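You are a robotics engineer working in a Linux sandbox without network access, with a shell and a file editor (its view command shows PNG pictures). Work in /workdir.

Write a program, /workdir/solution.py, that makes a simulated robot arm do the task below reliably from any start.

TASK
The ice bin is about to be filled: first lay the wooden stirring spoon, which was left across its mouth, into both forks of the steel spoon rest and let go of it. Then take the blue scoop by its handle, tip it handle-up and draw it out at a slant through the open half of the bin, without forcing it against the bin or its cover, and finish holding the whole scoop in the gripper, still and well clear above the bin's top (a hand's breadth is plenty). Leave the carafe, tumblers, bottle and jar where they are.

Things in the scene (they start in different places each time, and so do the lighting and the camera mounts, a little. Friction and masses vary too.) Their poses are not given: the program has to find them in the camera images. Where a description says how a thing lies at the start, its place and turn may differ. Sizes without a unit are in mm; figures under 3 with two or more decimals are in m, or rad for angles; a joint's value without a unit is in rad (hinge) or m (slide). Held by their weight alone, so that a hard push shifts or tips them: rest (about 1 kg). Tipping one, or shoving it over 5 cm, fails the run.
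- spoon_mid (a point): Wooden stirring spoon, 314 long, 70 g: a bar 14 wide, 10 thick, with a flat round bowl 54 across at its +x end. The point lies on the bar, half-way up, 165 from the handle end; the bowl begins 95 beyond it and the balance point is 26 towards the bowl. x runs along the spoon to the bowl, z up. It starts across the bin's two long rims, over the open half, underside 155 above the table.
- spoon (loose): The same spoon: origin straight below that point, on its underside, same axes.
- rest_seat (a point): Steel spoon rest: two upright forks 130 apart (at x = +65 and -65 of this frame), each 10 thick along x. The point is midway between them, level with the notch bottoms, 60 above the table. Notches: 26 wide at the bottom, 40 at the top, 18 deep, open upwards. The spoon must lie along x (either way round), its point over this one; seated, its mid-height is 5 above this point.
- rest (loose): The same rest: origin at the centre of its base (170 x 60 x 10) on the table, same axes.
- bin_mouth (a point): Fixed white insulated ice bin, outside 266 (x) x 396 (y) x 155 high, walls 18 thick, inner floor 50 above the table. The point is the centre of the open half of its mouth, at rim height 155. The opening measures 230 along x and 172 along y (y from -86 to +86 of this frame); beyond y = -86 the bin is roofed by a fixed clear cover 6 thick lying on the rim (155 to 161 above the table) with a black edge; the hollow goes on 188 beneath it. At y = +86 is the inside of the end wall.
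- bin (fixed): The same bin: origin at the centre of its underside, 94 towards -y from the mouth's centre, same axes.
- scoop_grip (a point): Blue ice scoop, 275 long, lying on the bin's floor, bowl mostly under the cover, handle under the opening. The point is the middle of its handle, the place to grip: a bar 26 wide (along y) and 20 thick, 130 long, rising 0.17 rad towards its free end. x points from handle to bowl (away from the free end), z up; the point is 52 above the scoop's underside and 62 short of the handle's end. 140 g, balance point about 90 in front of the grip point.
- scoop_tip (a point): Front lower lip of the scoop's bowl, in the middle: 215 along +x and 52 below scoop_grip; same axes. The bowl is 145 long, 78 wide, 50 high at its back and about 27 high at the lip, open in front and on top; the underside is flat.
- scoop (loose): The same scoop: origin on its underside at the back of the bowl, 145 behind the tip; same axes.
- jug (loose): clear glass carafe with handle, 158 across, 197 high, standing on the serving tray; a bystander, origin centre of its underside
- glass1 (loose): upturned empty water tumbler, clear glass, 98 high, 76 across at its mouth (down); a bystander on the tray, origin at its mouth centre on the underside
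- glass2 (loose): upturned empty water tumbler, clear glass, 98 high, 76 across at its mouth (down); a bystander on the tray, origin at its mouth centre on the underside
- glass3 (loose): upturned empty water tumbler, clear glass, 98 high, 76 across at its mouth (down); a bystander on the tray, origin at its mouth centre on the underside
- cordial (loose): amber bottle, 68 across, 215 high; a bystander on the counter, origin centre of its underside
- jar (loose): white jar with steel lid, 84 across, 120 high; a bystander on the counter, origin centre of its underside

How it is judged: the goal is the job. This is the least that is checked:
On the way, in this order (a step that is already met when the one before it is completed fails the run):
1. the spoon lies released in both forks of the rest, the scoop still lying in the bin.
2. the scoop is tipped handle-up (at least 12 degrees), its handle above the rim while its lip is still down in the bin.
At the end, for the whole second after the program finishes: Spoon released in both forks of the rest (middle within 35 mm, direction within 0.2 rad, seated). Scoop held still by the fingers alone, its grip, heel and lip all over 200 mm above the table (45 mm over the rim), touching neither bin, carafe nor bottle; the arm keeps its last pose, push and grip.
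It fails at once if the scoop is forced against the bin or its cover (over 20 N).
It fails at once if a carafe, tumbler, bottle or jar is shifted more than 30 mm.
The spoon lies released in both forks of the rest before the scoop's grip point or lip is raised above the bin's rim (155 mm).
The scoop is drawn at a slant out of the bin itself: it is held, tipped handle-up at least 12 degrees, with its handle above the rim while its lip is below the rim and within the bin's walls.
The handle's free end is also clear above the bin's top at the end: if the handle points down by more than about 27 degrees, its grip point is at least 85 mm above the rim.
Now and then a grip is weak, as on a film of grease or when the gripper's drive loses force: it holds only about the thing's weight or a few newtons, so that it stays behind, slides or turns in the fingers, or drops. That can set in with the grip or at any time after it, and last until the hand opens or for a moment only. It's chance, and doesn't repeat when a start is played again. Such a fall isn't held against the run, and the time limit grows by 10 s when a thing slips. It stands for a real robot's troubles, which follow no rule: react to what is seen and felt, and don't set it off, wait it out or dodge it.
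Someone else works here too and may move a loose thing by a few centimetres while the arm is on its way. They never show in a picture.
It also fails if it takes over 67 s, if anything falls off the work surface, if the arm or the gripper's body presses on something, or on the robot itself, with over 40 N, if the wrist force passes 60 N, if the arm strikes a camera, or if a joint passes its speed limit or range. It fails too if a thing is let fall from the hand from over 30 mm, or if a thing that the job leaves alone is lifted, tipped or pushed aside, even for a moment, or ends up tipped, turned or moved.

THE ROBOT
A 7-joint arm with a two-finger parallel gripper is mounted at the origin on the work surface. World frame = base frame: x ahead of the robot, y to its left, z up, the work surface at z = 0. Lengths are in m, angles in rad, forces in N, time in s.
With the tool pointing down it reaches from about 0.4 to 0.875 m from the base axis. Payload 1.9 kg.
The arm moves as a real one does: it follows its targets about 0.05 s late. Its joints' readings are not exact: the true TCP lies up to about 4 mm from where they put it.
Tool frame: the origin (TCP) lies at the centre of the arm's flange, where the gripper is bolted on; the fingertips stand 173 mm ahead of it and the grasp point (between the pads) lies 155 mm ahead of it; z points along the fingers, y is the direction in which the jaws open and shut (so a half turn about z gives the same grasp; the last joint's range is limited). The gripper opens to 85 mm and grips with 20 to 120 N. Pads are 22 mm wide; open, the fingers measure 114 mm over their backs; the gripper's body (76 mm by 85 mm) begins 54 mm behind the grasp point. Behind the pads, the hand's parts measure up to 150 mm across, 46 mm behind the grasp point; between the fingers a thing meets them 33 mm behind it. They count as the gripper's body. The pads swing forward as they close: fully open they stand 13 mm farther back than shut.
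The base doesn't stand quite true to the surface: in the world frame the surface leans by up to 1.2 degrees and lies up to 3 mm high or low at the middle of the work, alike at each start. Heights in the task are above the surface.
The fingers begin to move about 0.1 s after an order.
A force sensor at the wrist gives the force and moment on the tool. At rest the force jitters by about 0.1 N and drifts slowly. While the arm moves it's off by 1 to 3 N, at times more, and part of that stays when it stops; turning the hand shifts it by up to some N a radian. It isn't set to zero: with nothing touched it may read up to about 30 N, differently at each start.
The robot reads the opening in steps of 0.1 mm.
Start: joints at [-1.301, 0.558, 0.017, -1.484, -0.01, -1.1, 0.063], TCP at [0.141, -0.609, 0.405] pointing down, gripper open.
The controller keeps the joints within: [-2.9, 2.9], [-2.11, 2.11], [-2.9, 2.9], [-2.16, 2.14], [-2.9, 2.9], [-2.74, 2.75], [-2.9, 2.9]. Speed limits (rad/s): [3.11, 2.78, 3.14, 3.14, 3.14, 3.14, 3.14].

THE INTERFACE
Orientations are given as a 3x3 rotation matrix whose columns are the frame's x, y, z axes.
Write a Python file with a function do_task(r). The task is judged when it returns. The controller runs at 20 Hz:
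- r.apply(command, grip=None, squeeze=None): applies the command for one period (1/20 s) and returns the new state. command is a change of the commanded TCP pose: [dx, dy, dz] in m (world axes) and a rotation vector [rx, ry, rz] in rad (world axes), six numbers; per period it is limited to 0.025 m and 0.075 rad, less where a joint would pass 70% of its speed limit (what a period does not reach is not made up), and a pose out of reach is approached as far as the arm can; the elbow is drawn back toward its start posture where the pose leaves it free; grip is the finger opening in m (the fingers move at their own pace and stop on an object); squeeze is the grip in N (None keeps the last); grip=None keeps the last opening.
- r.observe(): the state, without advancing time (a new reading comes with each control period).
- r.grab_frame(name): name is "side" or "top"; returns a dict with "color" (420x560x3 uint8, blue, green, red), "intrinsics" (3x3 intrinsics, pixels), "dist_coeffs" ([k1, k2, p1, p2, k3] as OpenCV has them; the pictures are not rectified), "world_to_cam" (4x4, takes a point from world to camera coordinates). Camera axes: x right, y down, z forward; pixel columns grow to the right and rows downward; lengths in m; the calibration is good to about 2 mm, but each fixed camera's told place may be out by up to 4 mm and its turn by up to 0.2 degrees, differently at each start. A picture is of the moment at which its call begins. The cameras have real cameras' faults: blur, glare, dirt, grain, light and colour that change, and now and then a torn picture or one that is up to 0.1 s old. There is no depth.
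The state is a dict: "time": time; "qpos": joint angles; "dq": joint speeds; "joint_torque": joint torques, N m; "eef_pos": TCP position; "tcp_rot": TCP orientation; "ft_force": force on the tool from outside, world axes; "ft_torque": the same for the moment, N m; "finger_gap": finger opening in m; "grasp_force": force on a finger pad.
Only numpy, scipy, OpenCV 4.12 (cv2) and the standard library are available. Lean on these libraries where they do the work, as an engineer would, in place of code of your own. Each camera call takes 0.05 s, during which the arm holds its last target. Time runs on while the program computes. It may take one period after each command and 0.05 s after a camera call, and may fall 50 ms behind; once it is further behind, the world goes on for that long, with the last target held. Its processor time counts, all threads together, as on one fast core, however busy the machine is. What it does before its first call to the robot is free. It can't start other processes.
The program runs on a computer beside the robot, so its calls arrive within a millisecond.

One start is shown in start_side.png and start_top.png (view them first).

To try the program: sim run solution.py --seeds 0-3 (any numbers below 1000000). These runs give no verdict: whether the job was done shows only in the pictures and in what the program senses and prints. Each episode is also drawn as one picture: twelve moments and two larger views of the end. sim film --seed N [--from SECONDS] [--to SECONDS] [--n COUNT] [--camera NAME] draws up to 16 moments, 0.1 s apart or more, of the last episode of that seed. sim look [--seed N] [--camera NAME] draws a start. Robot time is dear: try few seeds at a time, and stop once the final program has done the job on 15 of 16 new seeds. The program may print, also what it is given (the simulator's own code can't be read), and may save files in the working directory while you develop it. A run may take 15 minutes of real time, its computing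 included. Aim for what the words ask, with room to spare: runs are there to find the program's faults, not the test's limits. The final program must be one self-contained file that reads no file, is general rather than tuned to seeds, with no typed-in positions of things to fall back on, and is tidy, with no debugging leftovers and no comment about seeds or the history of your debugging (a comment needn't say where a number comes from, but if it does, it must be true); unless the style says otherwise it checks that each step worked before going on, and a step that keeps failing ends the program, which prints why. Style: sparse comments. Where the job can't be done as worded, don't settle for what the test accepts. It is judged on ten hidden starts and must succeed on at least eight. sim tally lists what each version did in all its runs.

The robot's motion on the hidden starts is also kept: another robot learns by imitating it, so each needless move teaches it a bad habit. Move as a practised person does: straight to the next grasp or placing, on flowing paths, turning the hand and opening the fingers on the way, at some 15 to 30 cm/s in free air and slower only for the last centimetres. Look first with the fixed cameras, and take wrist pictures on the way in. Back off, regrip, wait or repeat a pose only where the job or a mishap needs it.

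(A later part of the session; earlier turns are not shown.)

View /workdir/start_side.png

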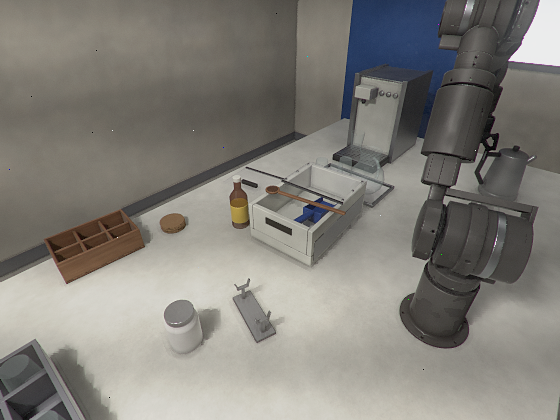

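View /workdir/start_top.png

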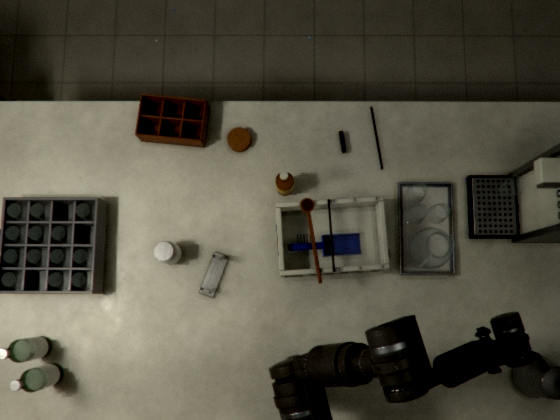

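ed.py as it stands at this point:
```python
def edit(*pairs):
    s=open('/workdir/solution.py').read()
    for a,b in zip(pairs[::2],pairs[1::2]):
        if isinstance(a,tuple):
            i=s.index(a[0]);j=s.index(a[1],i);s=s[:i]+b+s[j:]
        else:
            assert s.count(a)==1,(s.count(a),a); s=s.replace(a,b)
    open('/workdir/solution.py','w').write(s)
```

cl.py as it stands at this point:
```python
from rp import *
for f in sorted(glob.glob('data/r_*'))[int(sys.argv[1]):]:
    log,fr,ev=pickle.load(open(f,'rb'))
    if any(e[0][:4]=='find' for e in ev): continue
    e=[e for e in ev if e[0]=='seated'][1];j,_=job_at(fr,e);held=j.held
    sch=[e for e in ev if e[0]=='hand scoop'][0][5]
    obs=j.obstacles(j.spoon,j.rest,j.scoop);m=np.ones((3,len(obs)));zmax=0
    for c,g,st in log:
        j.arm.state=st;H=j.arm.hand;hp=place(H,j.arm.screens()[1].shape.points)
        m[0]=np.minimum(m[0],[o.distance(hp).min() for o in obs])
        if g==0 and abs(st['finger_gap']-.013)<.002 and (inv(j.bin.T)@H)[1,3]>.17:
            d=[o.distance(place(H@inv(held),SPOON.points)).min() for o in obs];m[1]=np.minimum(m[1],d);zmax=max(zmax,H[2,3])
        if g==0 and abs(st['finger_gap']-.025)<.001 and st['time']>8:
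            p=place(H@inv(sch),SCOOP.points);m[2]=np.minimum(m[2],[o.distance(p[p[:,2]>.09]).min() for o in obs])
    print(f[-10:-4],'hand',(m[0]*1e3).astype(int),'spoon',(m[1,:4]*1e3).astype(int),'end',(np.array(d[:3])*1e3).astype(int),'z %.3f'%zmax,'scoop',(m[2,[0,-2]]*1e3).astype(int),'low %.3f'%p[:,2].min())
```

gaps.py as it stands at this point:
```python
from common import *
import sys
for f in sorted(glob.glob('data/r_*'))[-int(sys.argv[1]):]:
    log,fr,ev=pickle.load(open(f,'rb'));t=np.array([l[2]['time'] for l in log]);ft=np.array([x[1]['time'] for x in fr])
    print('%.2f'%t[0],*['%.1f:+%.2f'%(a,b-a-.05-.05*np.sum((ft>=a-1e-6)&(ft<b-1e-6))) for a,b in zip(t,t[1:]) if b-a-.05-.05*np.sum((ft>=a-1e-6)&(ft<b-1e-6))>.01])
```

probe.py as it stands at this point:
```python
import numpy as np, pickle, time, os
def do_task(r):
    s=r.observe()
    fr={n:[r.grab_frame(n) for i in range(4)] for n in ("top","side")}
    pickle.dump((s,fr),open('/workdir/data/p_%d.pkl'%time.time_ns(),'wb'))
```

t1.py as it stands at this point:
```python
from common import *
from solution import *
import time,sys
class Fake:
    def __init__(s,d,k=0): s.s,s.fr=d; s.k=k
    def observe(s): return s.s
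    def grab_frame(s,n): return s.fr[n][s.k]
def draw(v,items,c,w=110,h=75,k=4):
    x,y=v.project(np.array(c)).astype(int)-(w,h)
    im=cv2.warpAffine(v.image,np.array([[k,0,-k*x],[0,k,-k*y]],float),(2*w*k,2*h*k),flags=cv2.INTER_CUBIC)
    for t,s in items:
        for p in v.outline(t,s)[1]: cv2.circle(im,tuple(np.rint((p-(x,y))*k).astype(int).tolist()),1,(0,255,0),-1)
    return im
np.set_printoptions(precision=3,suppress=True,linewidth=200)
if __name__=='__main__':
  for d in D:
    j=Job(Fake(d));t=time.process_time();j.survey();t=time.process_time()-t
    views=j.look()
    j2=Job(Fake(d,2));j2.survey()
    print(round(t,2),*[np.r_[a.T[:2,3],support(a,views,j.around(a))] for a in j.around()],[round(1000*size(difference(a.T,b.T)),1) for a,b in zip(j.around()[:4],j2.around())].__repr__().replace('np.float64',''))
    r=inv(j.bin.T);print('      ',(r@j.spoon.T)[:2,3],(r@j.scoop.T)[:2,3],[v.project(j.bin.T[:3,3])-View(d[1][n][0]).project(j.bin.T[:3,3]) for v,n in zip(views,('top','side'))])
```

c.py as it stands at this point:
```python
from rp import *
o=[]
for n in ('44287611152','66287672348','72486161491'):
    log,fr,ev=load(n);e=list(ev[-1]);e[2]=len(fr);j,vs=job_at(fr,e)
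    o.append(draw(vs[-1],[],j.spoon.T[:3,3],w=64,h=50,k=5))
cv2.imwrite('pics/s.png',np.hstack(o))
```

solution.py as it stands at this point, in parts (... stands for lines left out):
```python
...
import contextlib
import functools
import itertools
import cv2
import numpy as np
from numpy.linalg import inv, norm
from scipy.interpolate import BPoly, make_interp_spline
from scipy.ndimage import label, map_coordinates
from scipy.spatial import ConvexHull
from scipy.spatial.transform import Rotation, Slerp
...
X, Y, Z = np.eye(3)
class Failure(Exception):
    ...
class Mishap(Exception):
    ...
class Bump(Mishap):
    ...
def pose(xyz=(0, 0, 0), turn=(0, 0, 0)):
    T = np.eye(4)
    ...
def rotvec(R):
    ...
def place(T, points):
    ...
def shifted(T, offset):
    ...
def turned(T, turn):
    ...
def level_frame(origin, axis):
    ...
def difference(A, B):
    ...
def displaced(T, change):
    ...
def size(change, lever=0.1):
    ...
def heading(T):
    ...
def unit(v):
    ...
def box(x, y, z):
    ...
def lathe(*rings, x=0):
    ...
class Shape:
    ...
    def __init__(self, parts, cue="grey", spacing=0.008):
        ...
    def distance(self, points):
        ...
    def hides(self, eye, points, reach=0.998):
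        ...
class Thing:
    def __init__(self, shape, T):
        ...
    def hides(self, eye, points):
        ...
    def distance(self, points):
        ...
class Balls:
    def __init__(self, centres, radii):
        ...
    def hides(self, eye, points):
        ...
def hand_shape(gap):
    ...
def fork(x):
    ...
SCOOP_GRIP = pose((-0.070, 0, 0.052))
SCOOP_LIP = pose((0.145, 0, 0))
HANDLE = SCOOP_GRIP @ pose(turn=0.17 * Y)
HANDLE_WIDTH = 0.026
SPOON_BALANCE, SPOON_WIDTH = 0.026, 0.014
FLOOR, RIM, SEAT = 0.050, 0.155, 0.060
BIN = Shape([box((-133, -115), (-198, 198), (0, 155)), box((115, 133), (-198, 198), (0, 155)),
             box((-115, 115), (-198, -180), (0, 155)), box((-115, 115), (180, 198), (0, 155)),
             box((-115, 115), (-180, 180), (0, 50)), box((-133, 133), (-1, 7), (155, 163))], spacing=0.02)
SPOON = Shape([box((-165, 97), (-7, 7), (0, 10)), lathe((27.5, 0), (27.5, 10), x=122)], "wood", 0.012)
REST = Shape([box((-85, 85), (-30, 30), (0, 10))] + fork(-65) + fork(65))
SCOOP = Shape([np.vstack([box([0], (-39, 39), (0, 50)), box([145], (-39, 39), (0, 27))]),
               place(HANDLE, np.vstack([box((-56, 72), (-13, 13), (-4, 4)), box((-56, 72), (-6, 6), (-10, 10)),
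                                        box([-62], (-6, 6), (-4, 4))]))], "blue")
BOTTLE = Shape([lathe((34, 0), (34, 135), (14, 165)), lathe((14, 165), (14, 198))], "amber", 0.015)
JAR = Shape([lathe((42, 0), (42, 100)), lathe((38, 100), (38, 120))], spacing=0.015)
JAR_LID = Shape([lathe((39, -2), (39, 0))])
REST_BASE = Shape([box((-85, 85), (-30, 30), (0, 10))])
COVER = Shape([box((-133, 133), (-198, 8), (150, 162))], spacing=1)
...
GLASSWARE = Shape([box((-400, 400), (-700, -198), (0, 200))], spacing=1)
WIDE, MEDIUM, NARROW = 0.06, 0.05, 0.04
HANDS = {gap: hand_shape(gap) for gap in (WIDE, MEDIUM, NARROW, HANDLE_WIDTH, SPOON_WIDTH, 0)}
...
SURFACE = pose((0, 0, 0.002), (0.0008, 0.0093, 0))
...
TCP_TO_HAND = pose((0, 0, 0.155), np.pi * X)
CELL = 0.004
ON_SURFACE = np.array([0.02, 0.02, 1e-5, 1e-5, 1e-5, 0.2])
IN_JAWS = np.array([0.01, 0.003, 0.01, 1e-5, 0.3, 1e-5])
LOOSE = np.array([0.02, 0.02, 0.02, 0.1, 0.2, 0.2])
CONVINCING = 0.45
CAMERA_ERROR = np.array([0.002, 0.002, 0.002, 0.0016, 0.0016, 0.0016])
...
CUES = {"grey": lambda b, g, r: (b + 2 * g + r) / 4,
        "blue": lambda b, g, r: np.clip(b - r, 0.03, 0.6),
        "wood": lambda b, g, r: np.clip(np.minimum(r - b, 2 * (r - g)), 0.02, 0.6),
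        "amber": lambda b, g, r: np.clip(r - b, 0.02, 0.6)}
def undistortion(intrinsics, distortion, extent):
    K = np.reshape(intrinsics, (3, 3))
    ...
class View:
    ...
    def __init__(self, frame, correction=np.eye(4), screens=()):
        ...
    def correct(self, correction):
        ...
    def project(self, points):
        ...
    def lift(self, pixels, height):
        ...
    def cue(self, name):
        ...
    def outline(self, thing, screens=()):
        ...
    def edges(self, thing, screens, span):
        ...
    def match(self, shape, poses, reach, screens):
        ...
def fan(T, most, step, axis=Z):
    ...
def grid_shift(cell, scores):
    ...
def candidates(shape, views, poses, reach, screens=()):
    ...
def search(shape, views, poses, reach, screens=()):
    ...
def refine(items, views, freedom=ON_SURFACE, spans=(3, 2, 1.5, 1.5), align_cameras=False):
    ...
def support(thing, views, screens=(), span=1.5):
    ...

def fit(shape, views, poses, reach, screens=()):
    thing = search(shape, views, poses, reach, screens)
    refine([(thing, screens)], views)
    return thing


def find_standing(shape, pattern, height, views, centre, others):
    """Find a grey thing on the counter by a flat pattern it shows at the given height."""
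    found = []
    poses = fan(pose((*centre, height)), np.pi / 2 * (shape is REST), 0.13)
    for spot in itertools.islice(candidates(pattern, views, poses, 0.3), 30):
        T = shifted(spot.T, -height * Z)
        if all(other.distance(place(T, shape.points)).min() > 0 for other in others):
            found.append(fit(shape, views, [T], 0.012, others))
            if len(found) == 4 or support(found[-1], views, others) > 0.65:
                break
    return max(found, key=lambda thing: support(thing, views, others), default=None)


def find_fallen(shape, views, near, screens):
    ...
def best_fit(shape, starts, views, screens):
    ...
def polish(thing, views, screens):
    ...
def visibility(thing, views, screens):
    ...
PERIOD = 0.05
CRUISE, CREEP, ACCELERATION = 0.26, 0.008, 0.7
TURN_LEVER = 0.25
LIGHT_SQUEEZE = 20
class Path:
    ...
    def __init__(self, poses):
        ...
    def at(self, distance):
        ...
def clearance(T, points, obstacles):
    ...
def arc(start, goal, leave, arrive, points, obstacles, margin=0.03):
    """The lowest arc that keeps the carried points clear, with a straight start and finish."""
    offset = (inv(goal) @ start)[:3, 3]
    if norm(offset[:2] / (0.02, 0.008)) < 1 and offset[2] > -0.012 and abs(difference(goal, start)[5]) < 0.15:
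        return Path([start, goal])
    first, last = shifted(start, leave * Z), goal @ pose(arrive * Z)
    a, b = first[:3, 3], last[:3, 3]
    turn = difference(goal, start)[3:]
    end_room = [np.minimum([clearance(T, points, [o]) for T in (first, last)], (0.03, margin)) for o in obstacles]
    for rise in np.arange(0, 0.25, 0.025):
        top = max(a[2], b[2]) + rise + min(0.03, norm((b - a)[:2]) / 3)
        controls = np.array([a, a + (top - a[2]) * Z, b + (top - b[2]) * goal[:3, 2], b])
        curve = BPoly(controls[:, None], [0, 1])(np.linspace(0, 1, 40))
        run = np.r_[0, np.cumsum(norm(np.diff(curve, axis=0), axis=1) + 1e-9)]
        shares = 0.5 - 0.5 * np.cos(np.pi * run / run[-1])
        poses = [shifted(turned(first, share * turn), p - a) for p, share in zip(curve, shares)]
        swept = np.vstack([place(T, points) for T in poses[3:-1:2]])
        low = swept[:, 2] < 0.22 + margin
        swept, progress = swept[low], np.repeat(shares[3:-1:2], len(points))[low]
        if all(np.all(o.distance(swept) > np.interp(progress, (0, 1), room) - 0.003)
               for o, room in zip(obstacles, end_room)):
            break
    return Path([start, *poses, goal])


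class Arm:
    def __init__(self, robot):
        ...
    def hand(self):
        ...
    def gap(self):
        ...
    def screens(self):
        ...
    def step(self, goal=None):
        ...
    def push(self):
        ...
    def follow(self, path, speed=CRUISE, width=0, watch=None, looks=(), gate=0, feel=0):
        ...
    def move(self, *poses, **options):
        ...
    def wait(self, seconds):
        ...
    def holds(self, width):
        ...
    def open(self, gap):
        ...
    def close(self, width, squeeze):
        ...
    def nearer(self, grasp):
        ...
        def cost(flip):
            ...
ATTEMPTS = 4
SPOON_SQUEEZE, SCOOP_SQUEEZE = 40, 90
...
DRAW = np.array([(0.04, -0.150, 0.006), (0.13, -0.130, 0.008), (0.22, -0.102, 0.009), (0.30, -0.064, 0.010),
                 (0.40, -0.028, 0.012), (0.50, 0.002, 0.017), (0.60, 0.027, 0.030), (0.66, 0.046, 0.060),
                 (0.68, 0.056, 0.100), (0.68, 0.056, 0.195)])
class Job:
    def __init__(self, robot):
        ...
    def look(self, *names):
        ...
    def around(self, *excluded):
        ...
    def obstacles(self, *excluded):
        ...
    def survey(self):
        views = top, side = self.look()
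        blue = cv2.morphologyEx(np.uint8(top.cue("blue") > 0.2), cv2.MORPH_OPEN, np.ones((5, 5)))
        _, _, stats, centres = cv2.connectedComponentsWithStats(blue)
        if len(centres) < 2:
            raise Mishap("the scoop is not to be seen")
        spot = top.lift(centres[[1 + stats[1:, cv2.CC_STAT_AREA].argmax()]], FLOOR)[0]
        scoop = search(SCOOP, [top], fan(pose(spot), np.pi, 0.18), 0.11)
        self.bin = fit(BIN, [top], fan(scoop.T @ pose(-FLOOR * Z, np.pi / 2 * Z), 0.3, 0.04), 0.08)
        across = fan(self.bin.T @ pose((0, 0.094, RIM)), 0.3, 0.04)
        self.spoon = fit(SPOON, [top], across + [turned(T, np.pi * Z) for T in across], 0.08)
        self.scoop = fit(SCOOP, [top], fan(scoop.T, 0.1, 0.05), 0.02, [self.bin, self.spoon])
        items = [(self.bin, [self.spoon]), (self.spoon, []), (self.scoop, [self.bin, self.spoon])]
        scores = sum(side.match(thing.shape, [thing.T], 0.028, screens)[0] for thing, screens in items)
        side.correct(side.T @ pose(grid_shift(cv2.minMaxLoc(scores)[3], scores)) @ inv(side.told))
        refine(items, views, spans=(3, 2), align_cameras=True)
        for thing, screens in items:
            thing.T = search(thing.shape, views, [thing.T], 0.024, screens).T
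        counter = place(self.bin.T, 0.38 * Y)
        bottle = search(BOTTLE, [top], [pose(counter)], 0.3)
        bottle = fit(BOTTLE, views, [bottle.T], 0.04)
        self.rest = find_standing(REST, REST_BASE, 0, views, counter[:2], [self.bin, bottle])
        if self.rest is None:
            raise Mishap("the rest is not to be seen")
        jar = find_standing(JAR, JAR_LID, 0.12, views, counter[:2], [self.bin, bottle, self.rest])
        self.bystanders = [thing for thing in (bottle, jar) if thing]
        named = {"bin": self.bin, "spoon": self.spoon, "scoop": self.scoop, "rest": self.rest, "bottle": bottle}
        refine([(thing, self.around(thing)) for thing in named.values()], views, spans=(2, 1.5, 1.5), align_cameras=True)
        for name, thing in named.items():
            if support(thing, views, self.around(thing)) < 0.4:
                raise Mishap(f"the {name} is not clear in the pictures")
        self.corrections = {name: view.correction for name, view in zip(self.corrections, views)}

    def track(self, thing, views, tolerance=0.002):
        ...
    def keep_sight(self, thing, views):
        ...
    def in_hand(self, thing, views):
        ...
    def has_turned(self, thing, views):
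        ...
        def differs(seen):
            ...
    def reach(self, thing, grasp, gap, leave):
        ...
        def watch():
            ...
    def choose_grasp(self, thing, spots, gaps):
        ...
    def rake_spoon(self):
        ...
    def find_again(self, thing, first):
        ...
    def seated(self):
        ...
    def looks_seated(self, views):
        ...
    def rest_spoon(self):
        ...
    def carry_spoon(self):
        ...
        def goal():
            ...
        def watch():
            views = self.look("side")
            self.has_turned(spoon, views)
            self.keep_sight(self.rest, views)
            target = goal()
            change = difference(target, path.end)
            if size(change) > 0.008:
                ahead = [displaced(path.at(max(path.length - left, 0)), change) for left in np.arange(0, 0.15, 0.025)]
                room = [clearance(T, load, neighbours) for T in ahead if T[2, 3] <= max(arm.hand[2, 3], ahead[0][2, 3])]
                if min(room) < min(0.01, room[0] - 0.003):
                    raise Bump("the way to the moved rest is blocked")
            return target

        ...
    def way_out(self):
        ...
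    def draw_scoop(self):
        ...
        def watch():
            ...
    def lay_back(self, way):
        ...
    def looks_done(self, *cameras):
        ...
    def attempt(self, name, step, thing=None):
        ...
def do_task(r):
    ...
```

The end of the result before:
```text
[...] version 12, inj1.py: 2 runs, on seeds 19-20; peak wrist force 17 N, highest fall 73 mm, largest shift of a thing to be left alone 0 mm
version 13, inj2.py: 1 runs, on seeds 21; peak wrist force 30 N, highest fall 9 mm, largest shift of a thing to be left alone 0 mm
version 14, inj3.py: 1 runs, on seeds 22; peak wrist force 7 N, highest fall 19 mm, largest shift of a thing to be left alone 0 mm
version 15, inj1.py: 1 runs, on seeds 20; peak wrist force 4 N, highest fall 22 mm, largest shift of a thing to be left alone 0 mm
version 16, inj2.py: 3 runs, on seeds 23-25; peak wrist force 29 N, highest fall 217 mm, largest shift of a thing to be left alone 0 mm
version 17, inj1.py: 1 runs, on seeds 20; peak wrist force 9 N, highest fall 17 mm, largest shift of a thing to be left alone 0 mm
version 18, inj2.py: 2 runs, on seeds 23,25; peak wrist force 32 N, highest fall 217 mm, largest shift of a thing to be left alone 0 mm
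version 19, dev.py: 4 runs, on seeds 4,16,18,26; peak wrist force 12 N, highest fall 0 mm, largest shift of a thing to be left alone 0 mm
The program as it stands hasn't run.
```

```bash
cd /workdir; python3 - <<'E'
from ed import edit
edit("    a, b = first[:3, 3], last[:3, 3]\n","",
"    for rise in np.arange(0, 0.25, 0.025):\n","""    steeper = (0, 0.05) if first[2, 3] > last[2, 3] + 0.04 else (0,)
    for rise, extra in itertools.product(np.arange(0, 0.25, 0.025), steeper):
        a, b = first[:3, 3], place(last, extra * Z)
""",
'''                room = [clearance(T, load, neighbours) for T in ahead if T[2, 3] <= max(arm.hand[2, 3], ahead[0][2, 3])]
''','''                height = max(arm.hand[2, 3], ahead[0][2, 3])
                room = [clearance(T, load, neighbours) for T in ahead if T[2, 3] <= height]
''')
E
awk 'length>120' solution.py; cat solution.py devtail.py > dev.py; sim run dev.py --seeds 5,18 | grep -v drawn; python3 cl.py -2; python3 gaps.py 2
```

```text
            outlines.append((np.rint((spots - centre)[:, :2] / CELL).astype(int), np.arctan2(along[:, 0], -along[:, 1])))
        refine([(thing, self.around(thing)) for thing in named.values()], views, spans=(2, 1.5, 1.5), align_cameras=True)
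seed 5: ran (14.67 s, 0.42 s of it while the program computed)
  peaks (forces smoothed over 0.04 s; joint_speed as a share of its limit): {'wrist_N': 11.14, 'joint_speed': 0.5}
  printed:
    done: the spoon lies in its rest and the scoop is held above the bin
    spoon@3.5/137 spoon@3.7/91 spoon@3.9/63 CLOSE@4.8 13.0 F[ 2. -0.  7.]
     rest@6.1/221 rest@6.4/167 rest@6.6/123 SEAT [-20.8  -4.7  60. ] hand [-20.8  -0.4  60.6] scoop@9.3/227 scoop@9.6/174 scoop@9.7/142 CLOSE@10.6 24.6 F[2. 1. 6.]
    
    data/r_1799218196517048646.pkl
seed 18: ran (14.21 s, 0.41 s of it while the program computed)
  peaks (forces smoothed over 0.04 s; joint_speed as a share of its limit): {'wrist_N': 11.47, 'joint_speed': 0.33}; upsets: ['rest was moved 35 mm at 5.7 s']
  printed:
    done: the spoon lies in its rest and the scoop is held above the bin
    spoon@3.2/144 spoon@3.5/89 spoon@3.7/61 CLOSE@4.6 13.1 F[ 0. -1.  8.]
     rest@5.8/224 MOVED 17 rest@5.9/203 MOVED 18 rest@6.1/166 rest@6.2/126 rest@6.4/107 SEAT [ 6.3  3.9 60. ] hand [ 2.2  0.5 60.5] scoop@8.9/226 scoop@9.2/165 scoop@9.3/131 CLOSE@10.2 24.8 F[-1.  0.  2.]
    
    data/r_1799218197705410196.pkl
2 run
048646 hand [ 18  78 158  78  34  30] spoon [ 49   9 114   9] end [130  18 251] z 0.220 scoop [17 15] low 0.246
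410196 hand [  9 110 135 110  22  30] spoon [ 27 138 135 138] end [ 34 145 156] z 0.223 scoop [14 11] low 0.246
0.57
0.56
```

```bash
cd /workdir; python3 - <<'E'
from ed import edit
edit("            outlines.append((np.rint((spots - centre)[:, :2] / CELL).astype(int), np","            cells = np.rint((spots - centre)[:, :2] / CELL).astype(int)\n            outlines.append((cells, np",
"        refine([(thing, self.around(thing)) for thing in named.values()], views,","        items = [(thing, self.around(thing)) for thing in named.values()]\n        refine(items, views,")
E
sim run solution.py --seeds 100-107
```

```text
seed 100: ran (14.9 s, 0.45 s of it while the program computed)
  peaks (forces smoothed over 0.04 s; joint_speed as a share of its limit): {'wrist_N': 11.07, 'joint_speed': 0.53}
  printed:
    done: the spoon lies in its rest and the scoop is held above the bin
seed 101: ran (14.63 s, 0.48 s of it while the program computed)
  peaks (forces smoothed over 0.04 s; joint_speed as a share of its limit): {'wrist_N': 10.1, 'joint_speed': 0.48}
  printed:
    done: the spoon lies in its rest and the scoop is held above the bin
seed 102: ran (14.77 s, 0.42 s of it while the program computed)
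  peaks (forces smoothed over 0.04 s; joint_speed as a share of its limit): {'wrist_N': 11.74, 'joint_speed': 0.48}; upsets: ['rest was moved 26 mm at 5.6 s']
  printed:
    done: the spoon lies in its rest and the scoop is held above the bin
seed 103: ran (3.68 s, 1.98 s of it while the program computed)
  peaks (forces smoothed over 0.04 s; joint_speed as a share of its limit): {'wrist_N': 0.02, 'joint_speed': 0.0}
  printed:
    looking: the bin is not clear in the pictures
    looking: the bin is not clear in the pictures
    looking: the bin is not clear in the pictures
    looking: the bin is not clear in the pictures
    stopped: looking failed 4 times
seed 104: ran (15.16 s, 0.46 s of it while the program computed)
  peaks (forces smoothed over 0.04 s; joint_speed as a share of its limit): {'wrist_N': 10.03, 'joint_speed': 0.52}
  printed:
    done: the spoon lies in its rest and the scoop is held above the bin
seed 105: ran (14.62 s, 0.42 s of it while the program computed)
  peaks (forces smoothed over 0.04 s; joint_speed as a share of its limit): {'wrist_N': 8.15, 'joint_speed': 0.25}; upsets: ['rest was moved 29 mm at 5.8 s']
  printed:
    done: the spoon lies in its rest and the scoop is held above the bin
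seed 106: ran (14.67 s, 0.47 s of it while the program computed)
  peaks (forces smoothed over 0.04 s; joint_speed as a share of its limit): {'wrist_N': 10.26, 'joint_speed': 0.31}
  printed:
    done: the spoon lies in its rest and the scoop is held above the bin
seed 107: ran (14.43 s, 0.43 s of it while the program computed)
  peaks (forces smoothed over 0.04 s; joint_speed as a share of its limit): {'wrist_N': 9.12, 'joint_speed': 0.56}
  printed:
    done: the spoon lies in its rest and the scoop is held above the bin
seed 100 drawn, picture: /workdir/pics/film_62_100.png
seed 101 drawn, picture: /workdir/pics/film_62_101.png
seed 102 drawn, picture: /workdir/pics/film_62_102.png
seed 104 drawn, picture: /workdir/pics/film_62_104.png
seed 105 drawn, picture: /workdir/pics/film_62_105.png
seed 106 drawn, picture: /workdir/pics/film_62_106.png
seed 107 drawn, picture: /workdir/pics/film_62_107.png
8 run
```

```bash
cd /workdir; sed -i 's/range(4)/range(1)/' probe.py; sim run probe.py --seeds 103 | tail -1; sim run probe.py --seeds 200-239 | tail -1
cat > sv.py <<'E'
from t1 import *
S=list(D);seen=set()
for f in sorted(glob.glob('data/r_*')):
    log,fr,ev=pickle.load(open(f,'rb'));S.append((fr[0][1],{n:[x] for n,_,x in fr[:2]}))
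o=[];rows=[]
for i,d in enumerate(S):
    key=round(d[1]['top'][0]['world_to_cam'][2,3],6)
    if key in seen: continue
    seen.add(key)
    j=Job(Fake(d));err=''
    try: j.survey()
    except Mishap as e: err=str(e)
    vs=j.look();s=[support(a,vs,j.around(a)) for a in j.around()];r=inv(j.bin.T)
    if err or min(s)<.58 or len(s)<6:
        print(i,err,np.array(s));o+=[draw(v,[(a,j.around(a)) for a in j.around()],(.5,.18,.08),w=150,h=90,k=3) for v in vs]
    else: rows.append(np.r_[s,heading(j.bin.T),*[np.r_[(r@a.T)[:2,3],heading(r@a.T)] for a in j.around()[1:4]]])
print(len(seen));print(np.min(rows,0));print(np.max(rows,0))
if o: cv2.imwrite('pics/s.png',tile(o[:8],2))
E
OMP_NUM_THREADS=1 python3 sv.py
```

View /workdir/pics/s.png

```text
1 run
40 run
16 the bin is not clear in the pictures [0.117 0.    0.009 0.211 0.064 0.127]
24  [0.706 0.832 0.861 0.793 0.724 0.552]
27 the bin is not clear in the pictures [0.104 0.021 0.041 0.16  0.038 0.18 ]
29 the bin is not clear in the pictures [0.143 0.013 0.069 0.175 0.152 0.149]
56  [0.678 0.853 0.627 0.759 0.726 0.576]
68
[ 0.65   0.639  0.603  0.706  0.65   0.645 -0.193 -0.009  0.064 -0.123 -0.035  0.023 -1.678 -0.225  0.274 -0.616]
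[ 0.787  0.903  0.879  0.908  0.815  0.829  0.199  0.011  0.12   0.115  0.037  0.042 -1.475  0.092  0.572  0.565]
```

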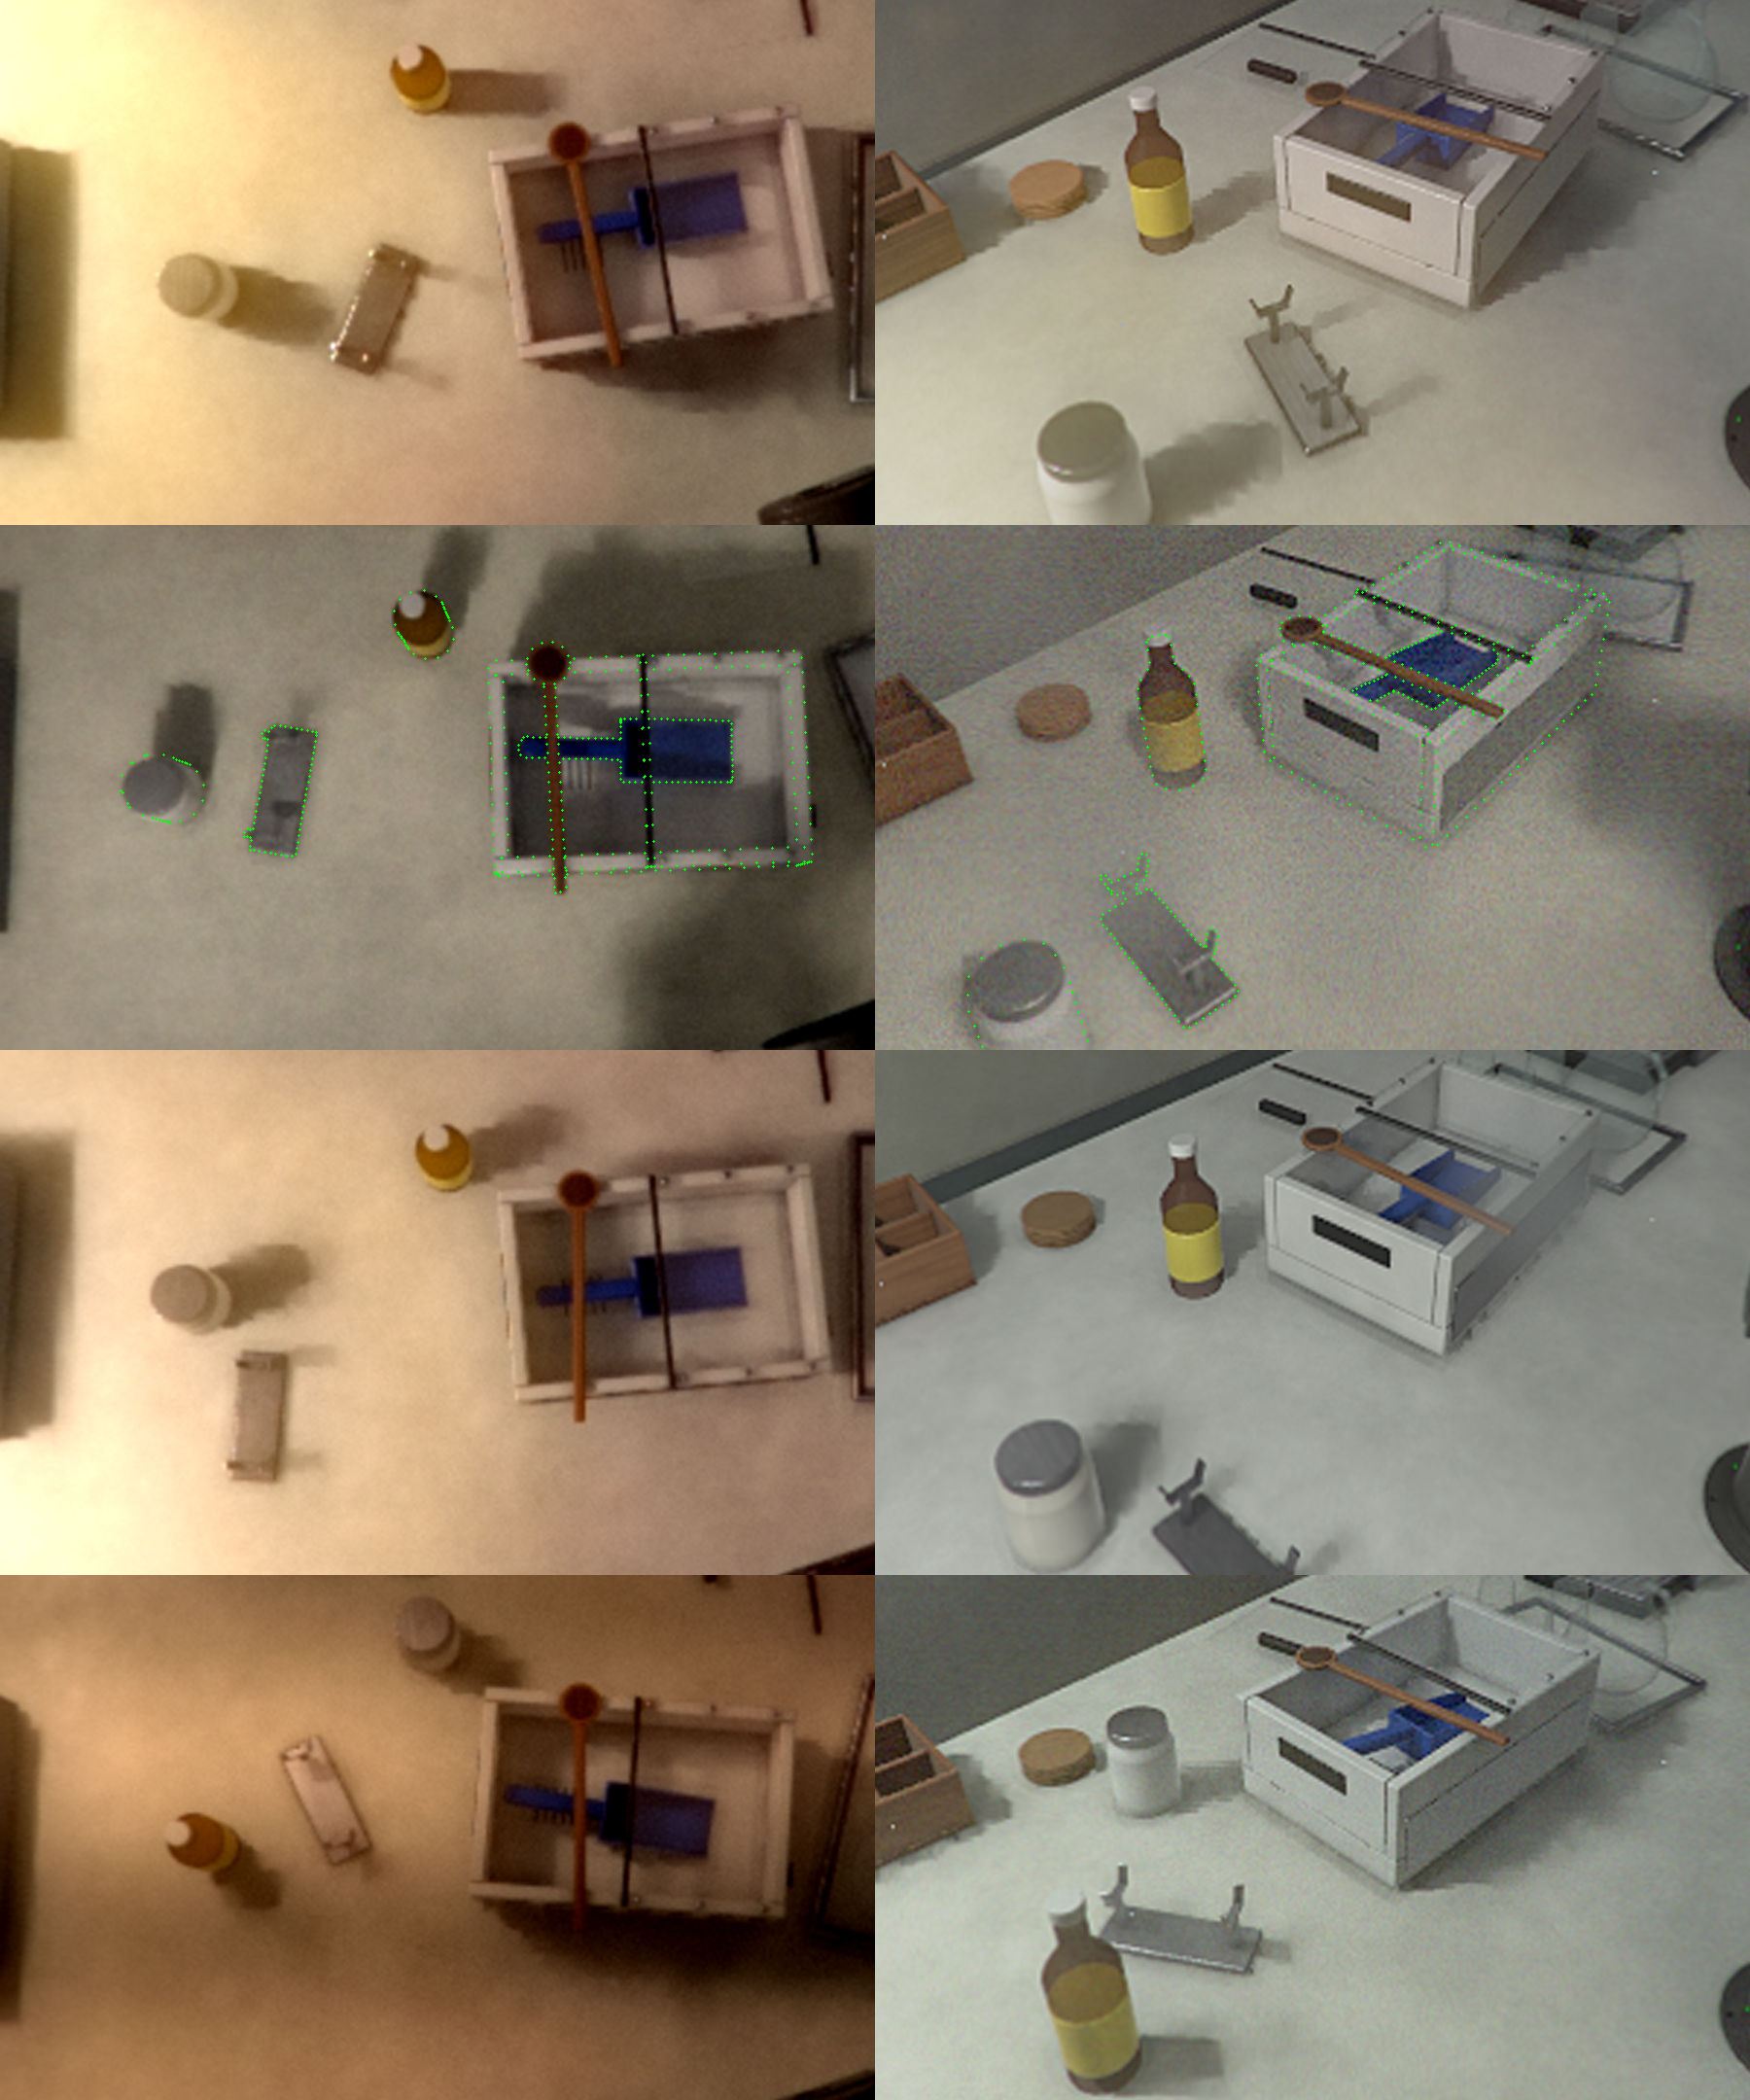

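```bash
cd /workdir; python3 - <<'E'
from ed import edit
edit(("        blue = cv2.morph","        self.bin = fit("),"        scoop = find_scoop(top)\n",
"def find_standing(",'''def find_scoop(top):
    """The dark blue patch within the arm's reach that best matches the lying scoop."""
    grey = top.cue("grey")
    patches = np.uint8((top.cue("blue") > 0.15) & (grey < cv2.blur(grey, (81, 81))))
    _, _, stats, centres = cv2.connectedComponentsWithStats(cv2.morphologyEx(patches, cv2.MORPH_OPEN, np.ones((5, 5))))
    spots = top.lift(centres[1:][np.argsort(-stats[1:, cv2.CC_STAT_AREA])], FLOOR)
    found = []
    for spot in spots[abs(norm(spots[:, :2], axis=1) - 0.63) < 0.25][:5]:
        found.append(fit(SCOOP, [top], fan(pose(spot), np.pi, 0.18), 0.11))
        if support(found[-1], [top]) > 0.55:
            break
    if not found:
        raise Mishap("the scoop is not to be seen")
    return max(found, key=lambda scoop: support(scoop, [top]))


def find_standing(''')
E
OMP_NUM_THREADS=1 python3 sv.py
cat > plan.py <<'E'
from t1 import *
import solution
# dry run of the planner on every saved start, with an ideal arm
out=[]
for i,d in enumerate(D):
    j=Job(Fake(d));j.survey();paths=[]
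    class A(Arm):
        hand=property(lambda s:s.__dict__.get('target',Arm.hand.fget(s)))
        def follow(s,p,*a,**k): paths.append(p);s.target=p.end
        def close(s,*a): s.gaps=getattr(s,'gaps',[])+[s.grip]
        def open(s,*a): pass
    j.arm=A(j.robot);j.looks_seated=lambda v:True
    t=time.process_time();j.rest_spoon();t=time.process_time()-t;p=paths[1];load=np.vstack([HANDS[NARROW].points,place(inv(j.held),SPOON.points)]);obs=j.obstacles(j.spoon,j.rest,j.scoop)
    Ts=[p.at(s) for s in np.linspace(.06,p.length,60)];c=[clearance(T,load,obs) for T in Ts]
    g,gap=j.choose_grasp(j.scoop,[(place(HANDLE,x*X),0) for x in (0,.015)],(WIDE,MEDIUM))
    out.append([i,min(c)*1e3,c[-1]*1e3,(inv(j.rest.T)@j.spoon.T)[0,3]*1e3,max(T[2,3] for T in Ts),norm(p.end[:2,3]),t,j.held[0,3],j.arm.gaps[0],gap,g[0,2]])
o=np.array(out);print(o[(o[:,1]<14)|(o[:,4]>.26)|(o[:,5]<.47)]);print(o.min(0),o.max(0))
E
OMP_NUM_THREADS=1 python3 plan.py
```

```text
24  [0.707 0.832 0.861 0.794 0.714 0.554]
29 the bottle is not clear in the pictures [0.63  0.419 0.522 0.73  0.198 0.595]
56  [0.678 0.851 0.631 0.767 0.725 0.574]
68
[ 0.651  0.639  0.604  0.711  0.642  0.633 -0.193 -0.009  0.065 -0.123 -0.035  0.023 -1.675 -0.225  0.277 -0.616]
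[ 0.786  0.903  0.879  0.908  0.813  0.829  0.199  0.011  0.119  0.112  0.037  0.042 -1.475  0.092  0.572  0.578]
Traceback (most recent call last):
  File "/workdir/plan.py", line 6, in <module>
    j=Job(Fake(d));j.survey();paths=[]
                   ~~~~~~~~^^
  File "/workdir/solution.py", line 719, in survey
    raise Mishap(f"the {name} is not clear in the pictures")
solution.Mishap: the bottle is not clear in the pictures
```

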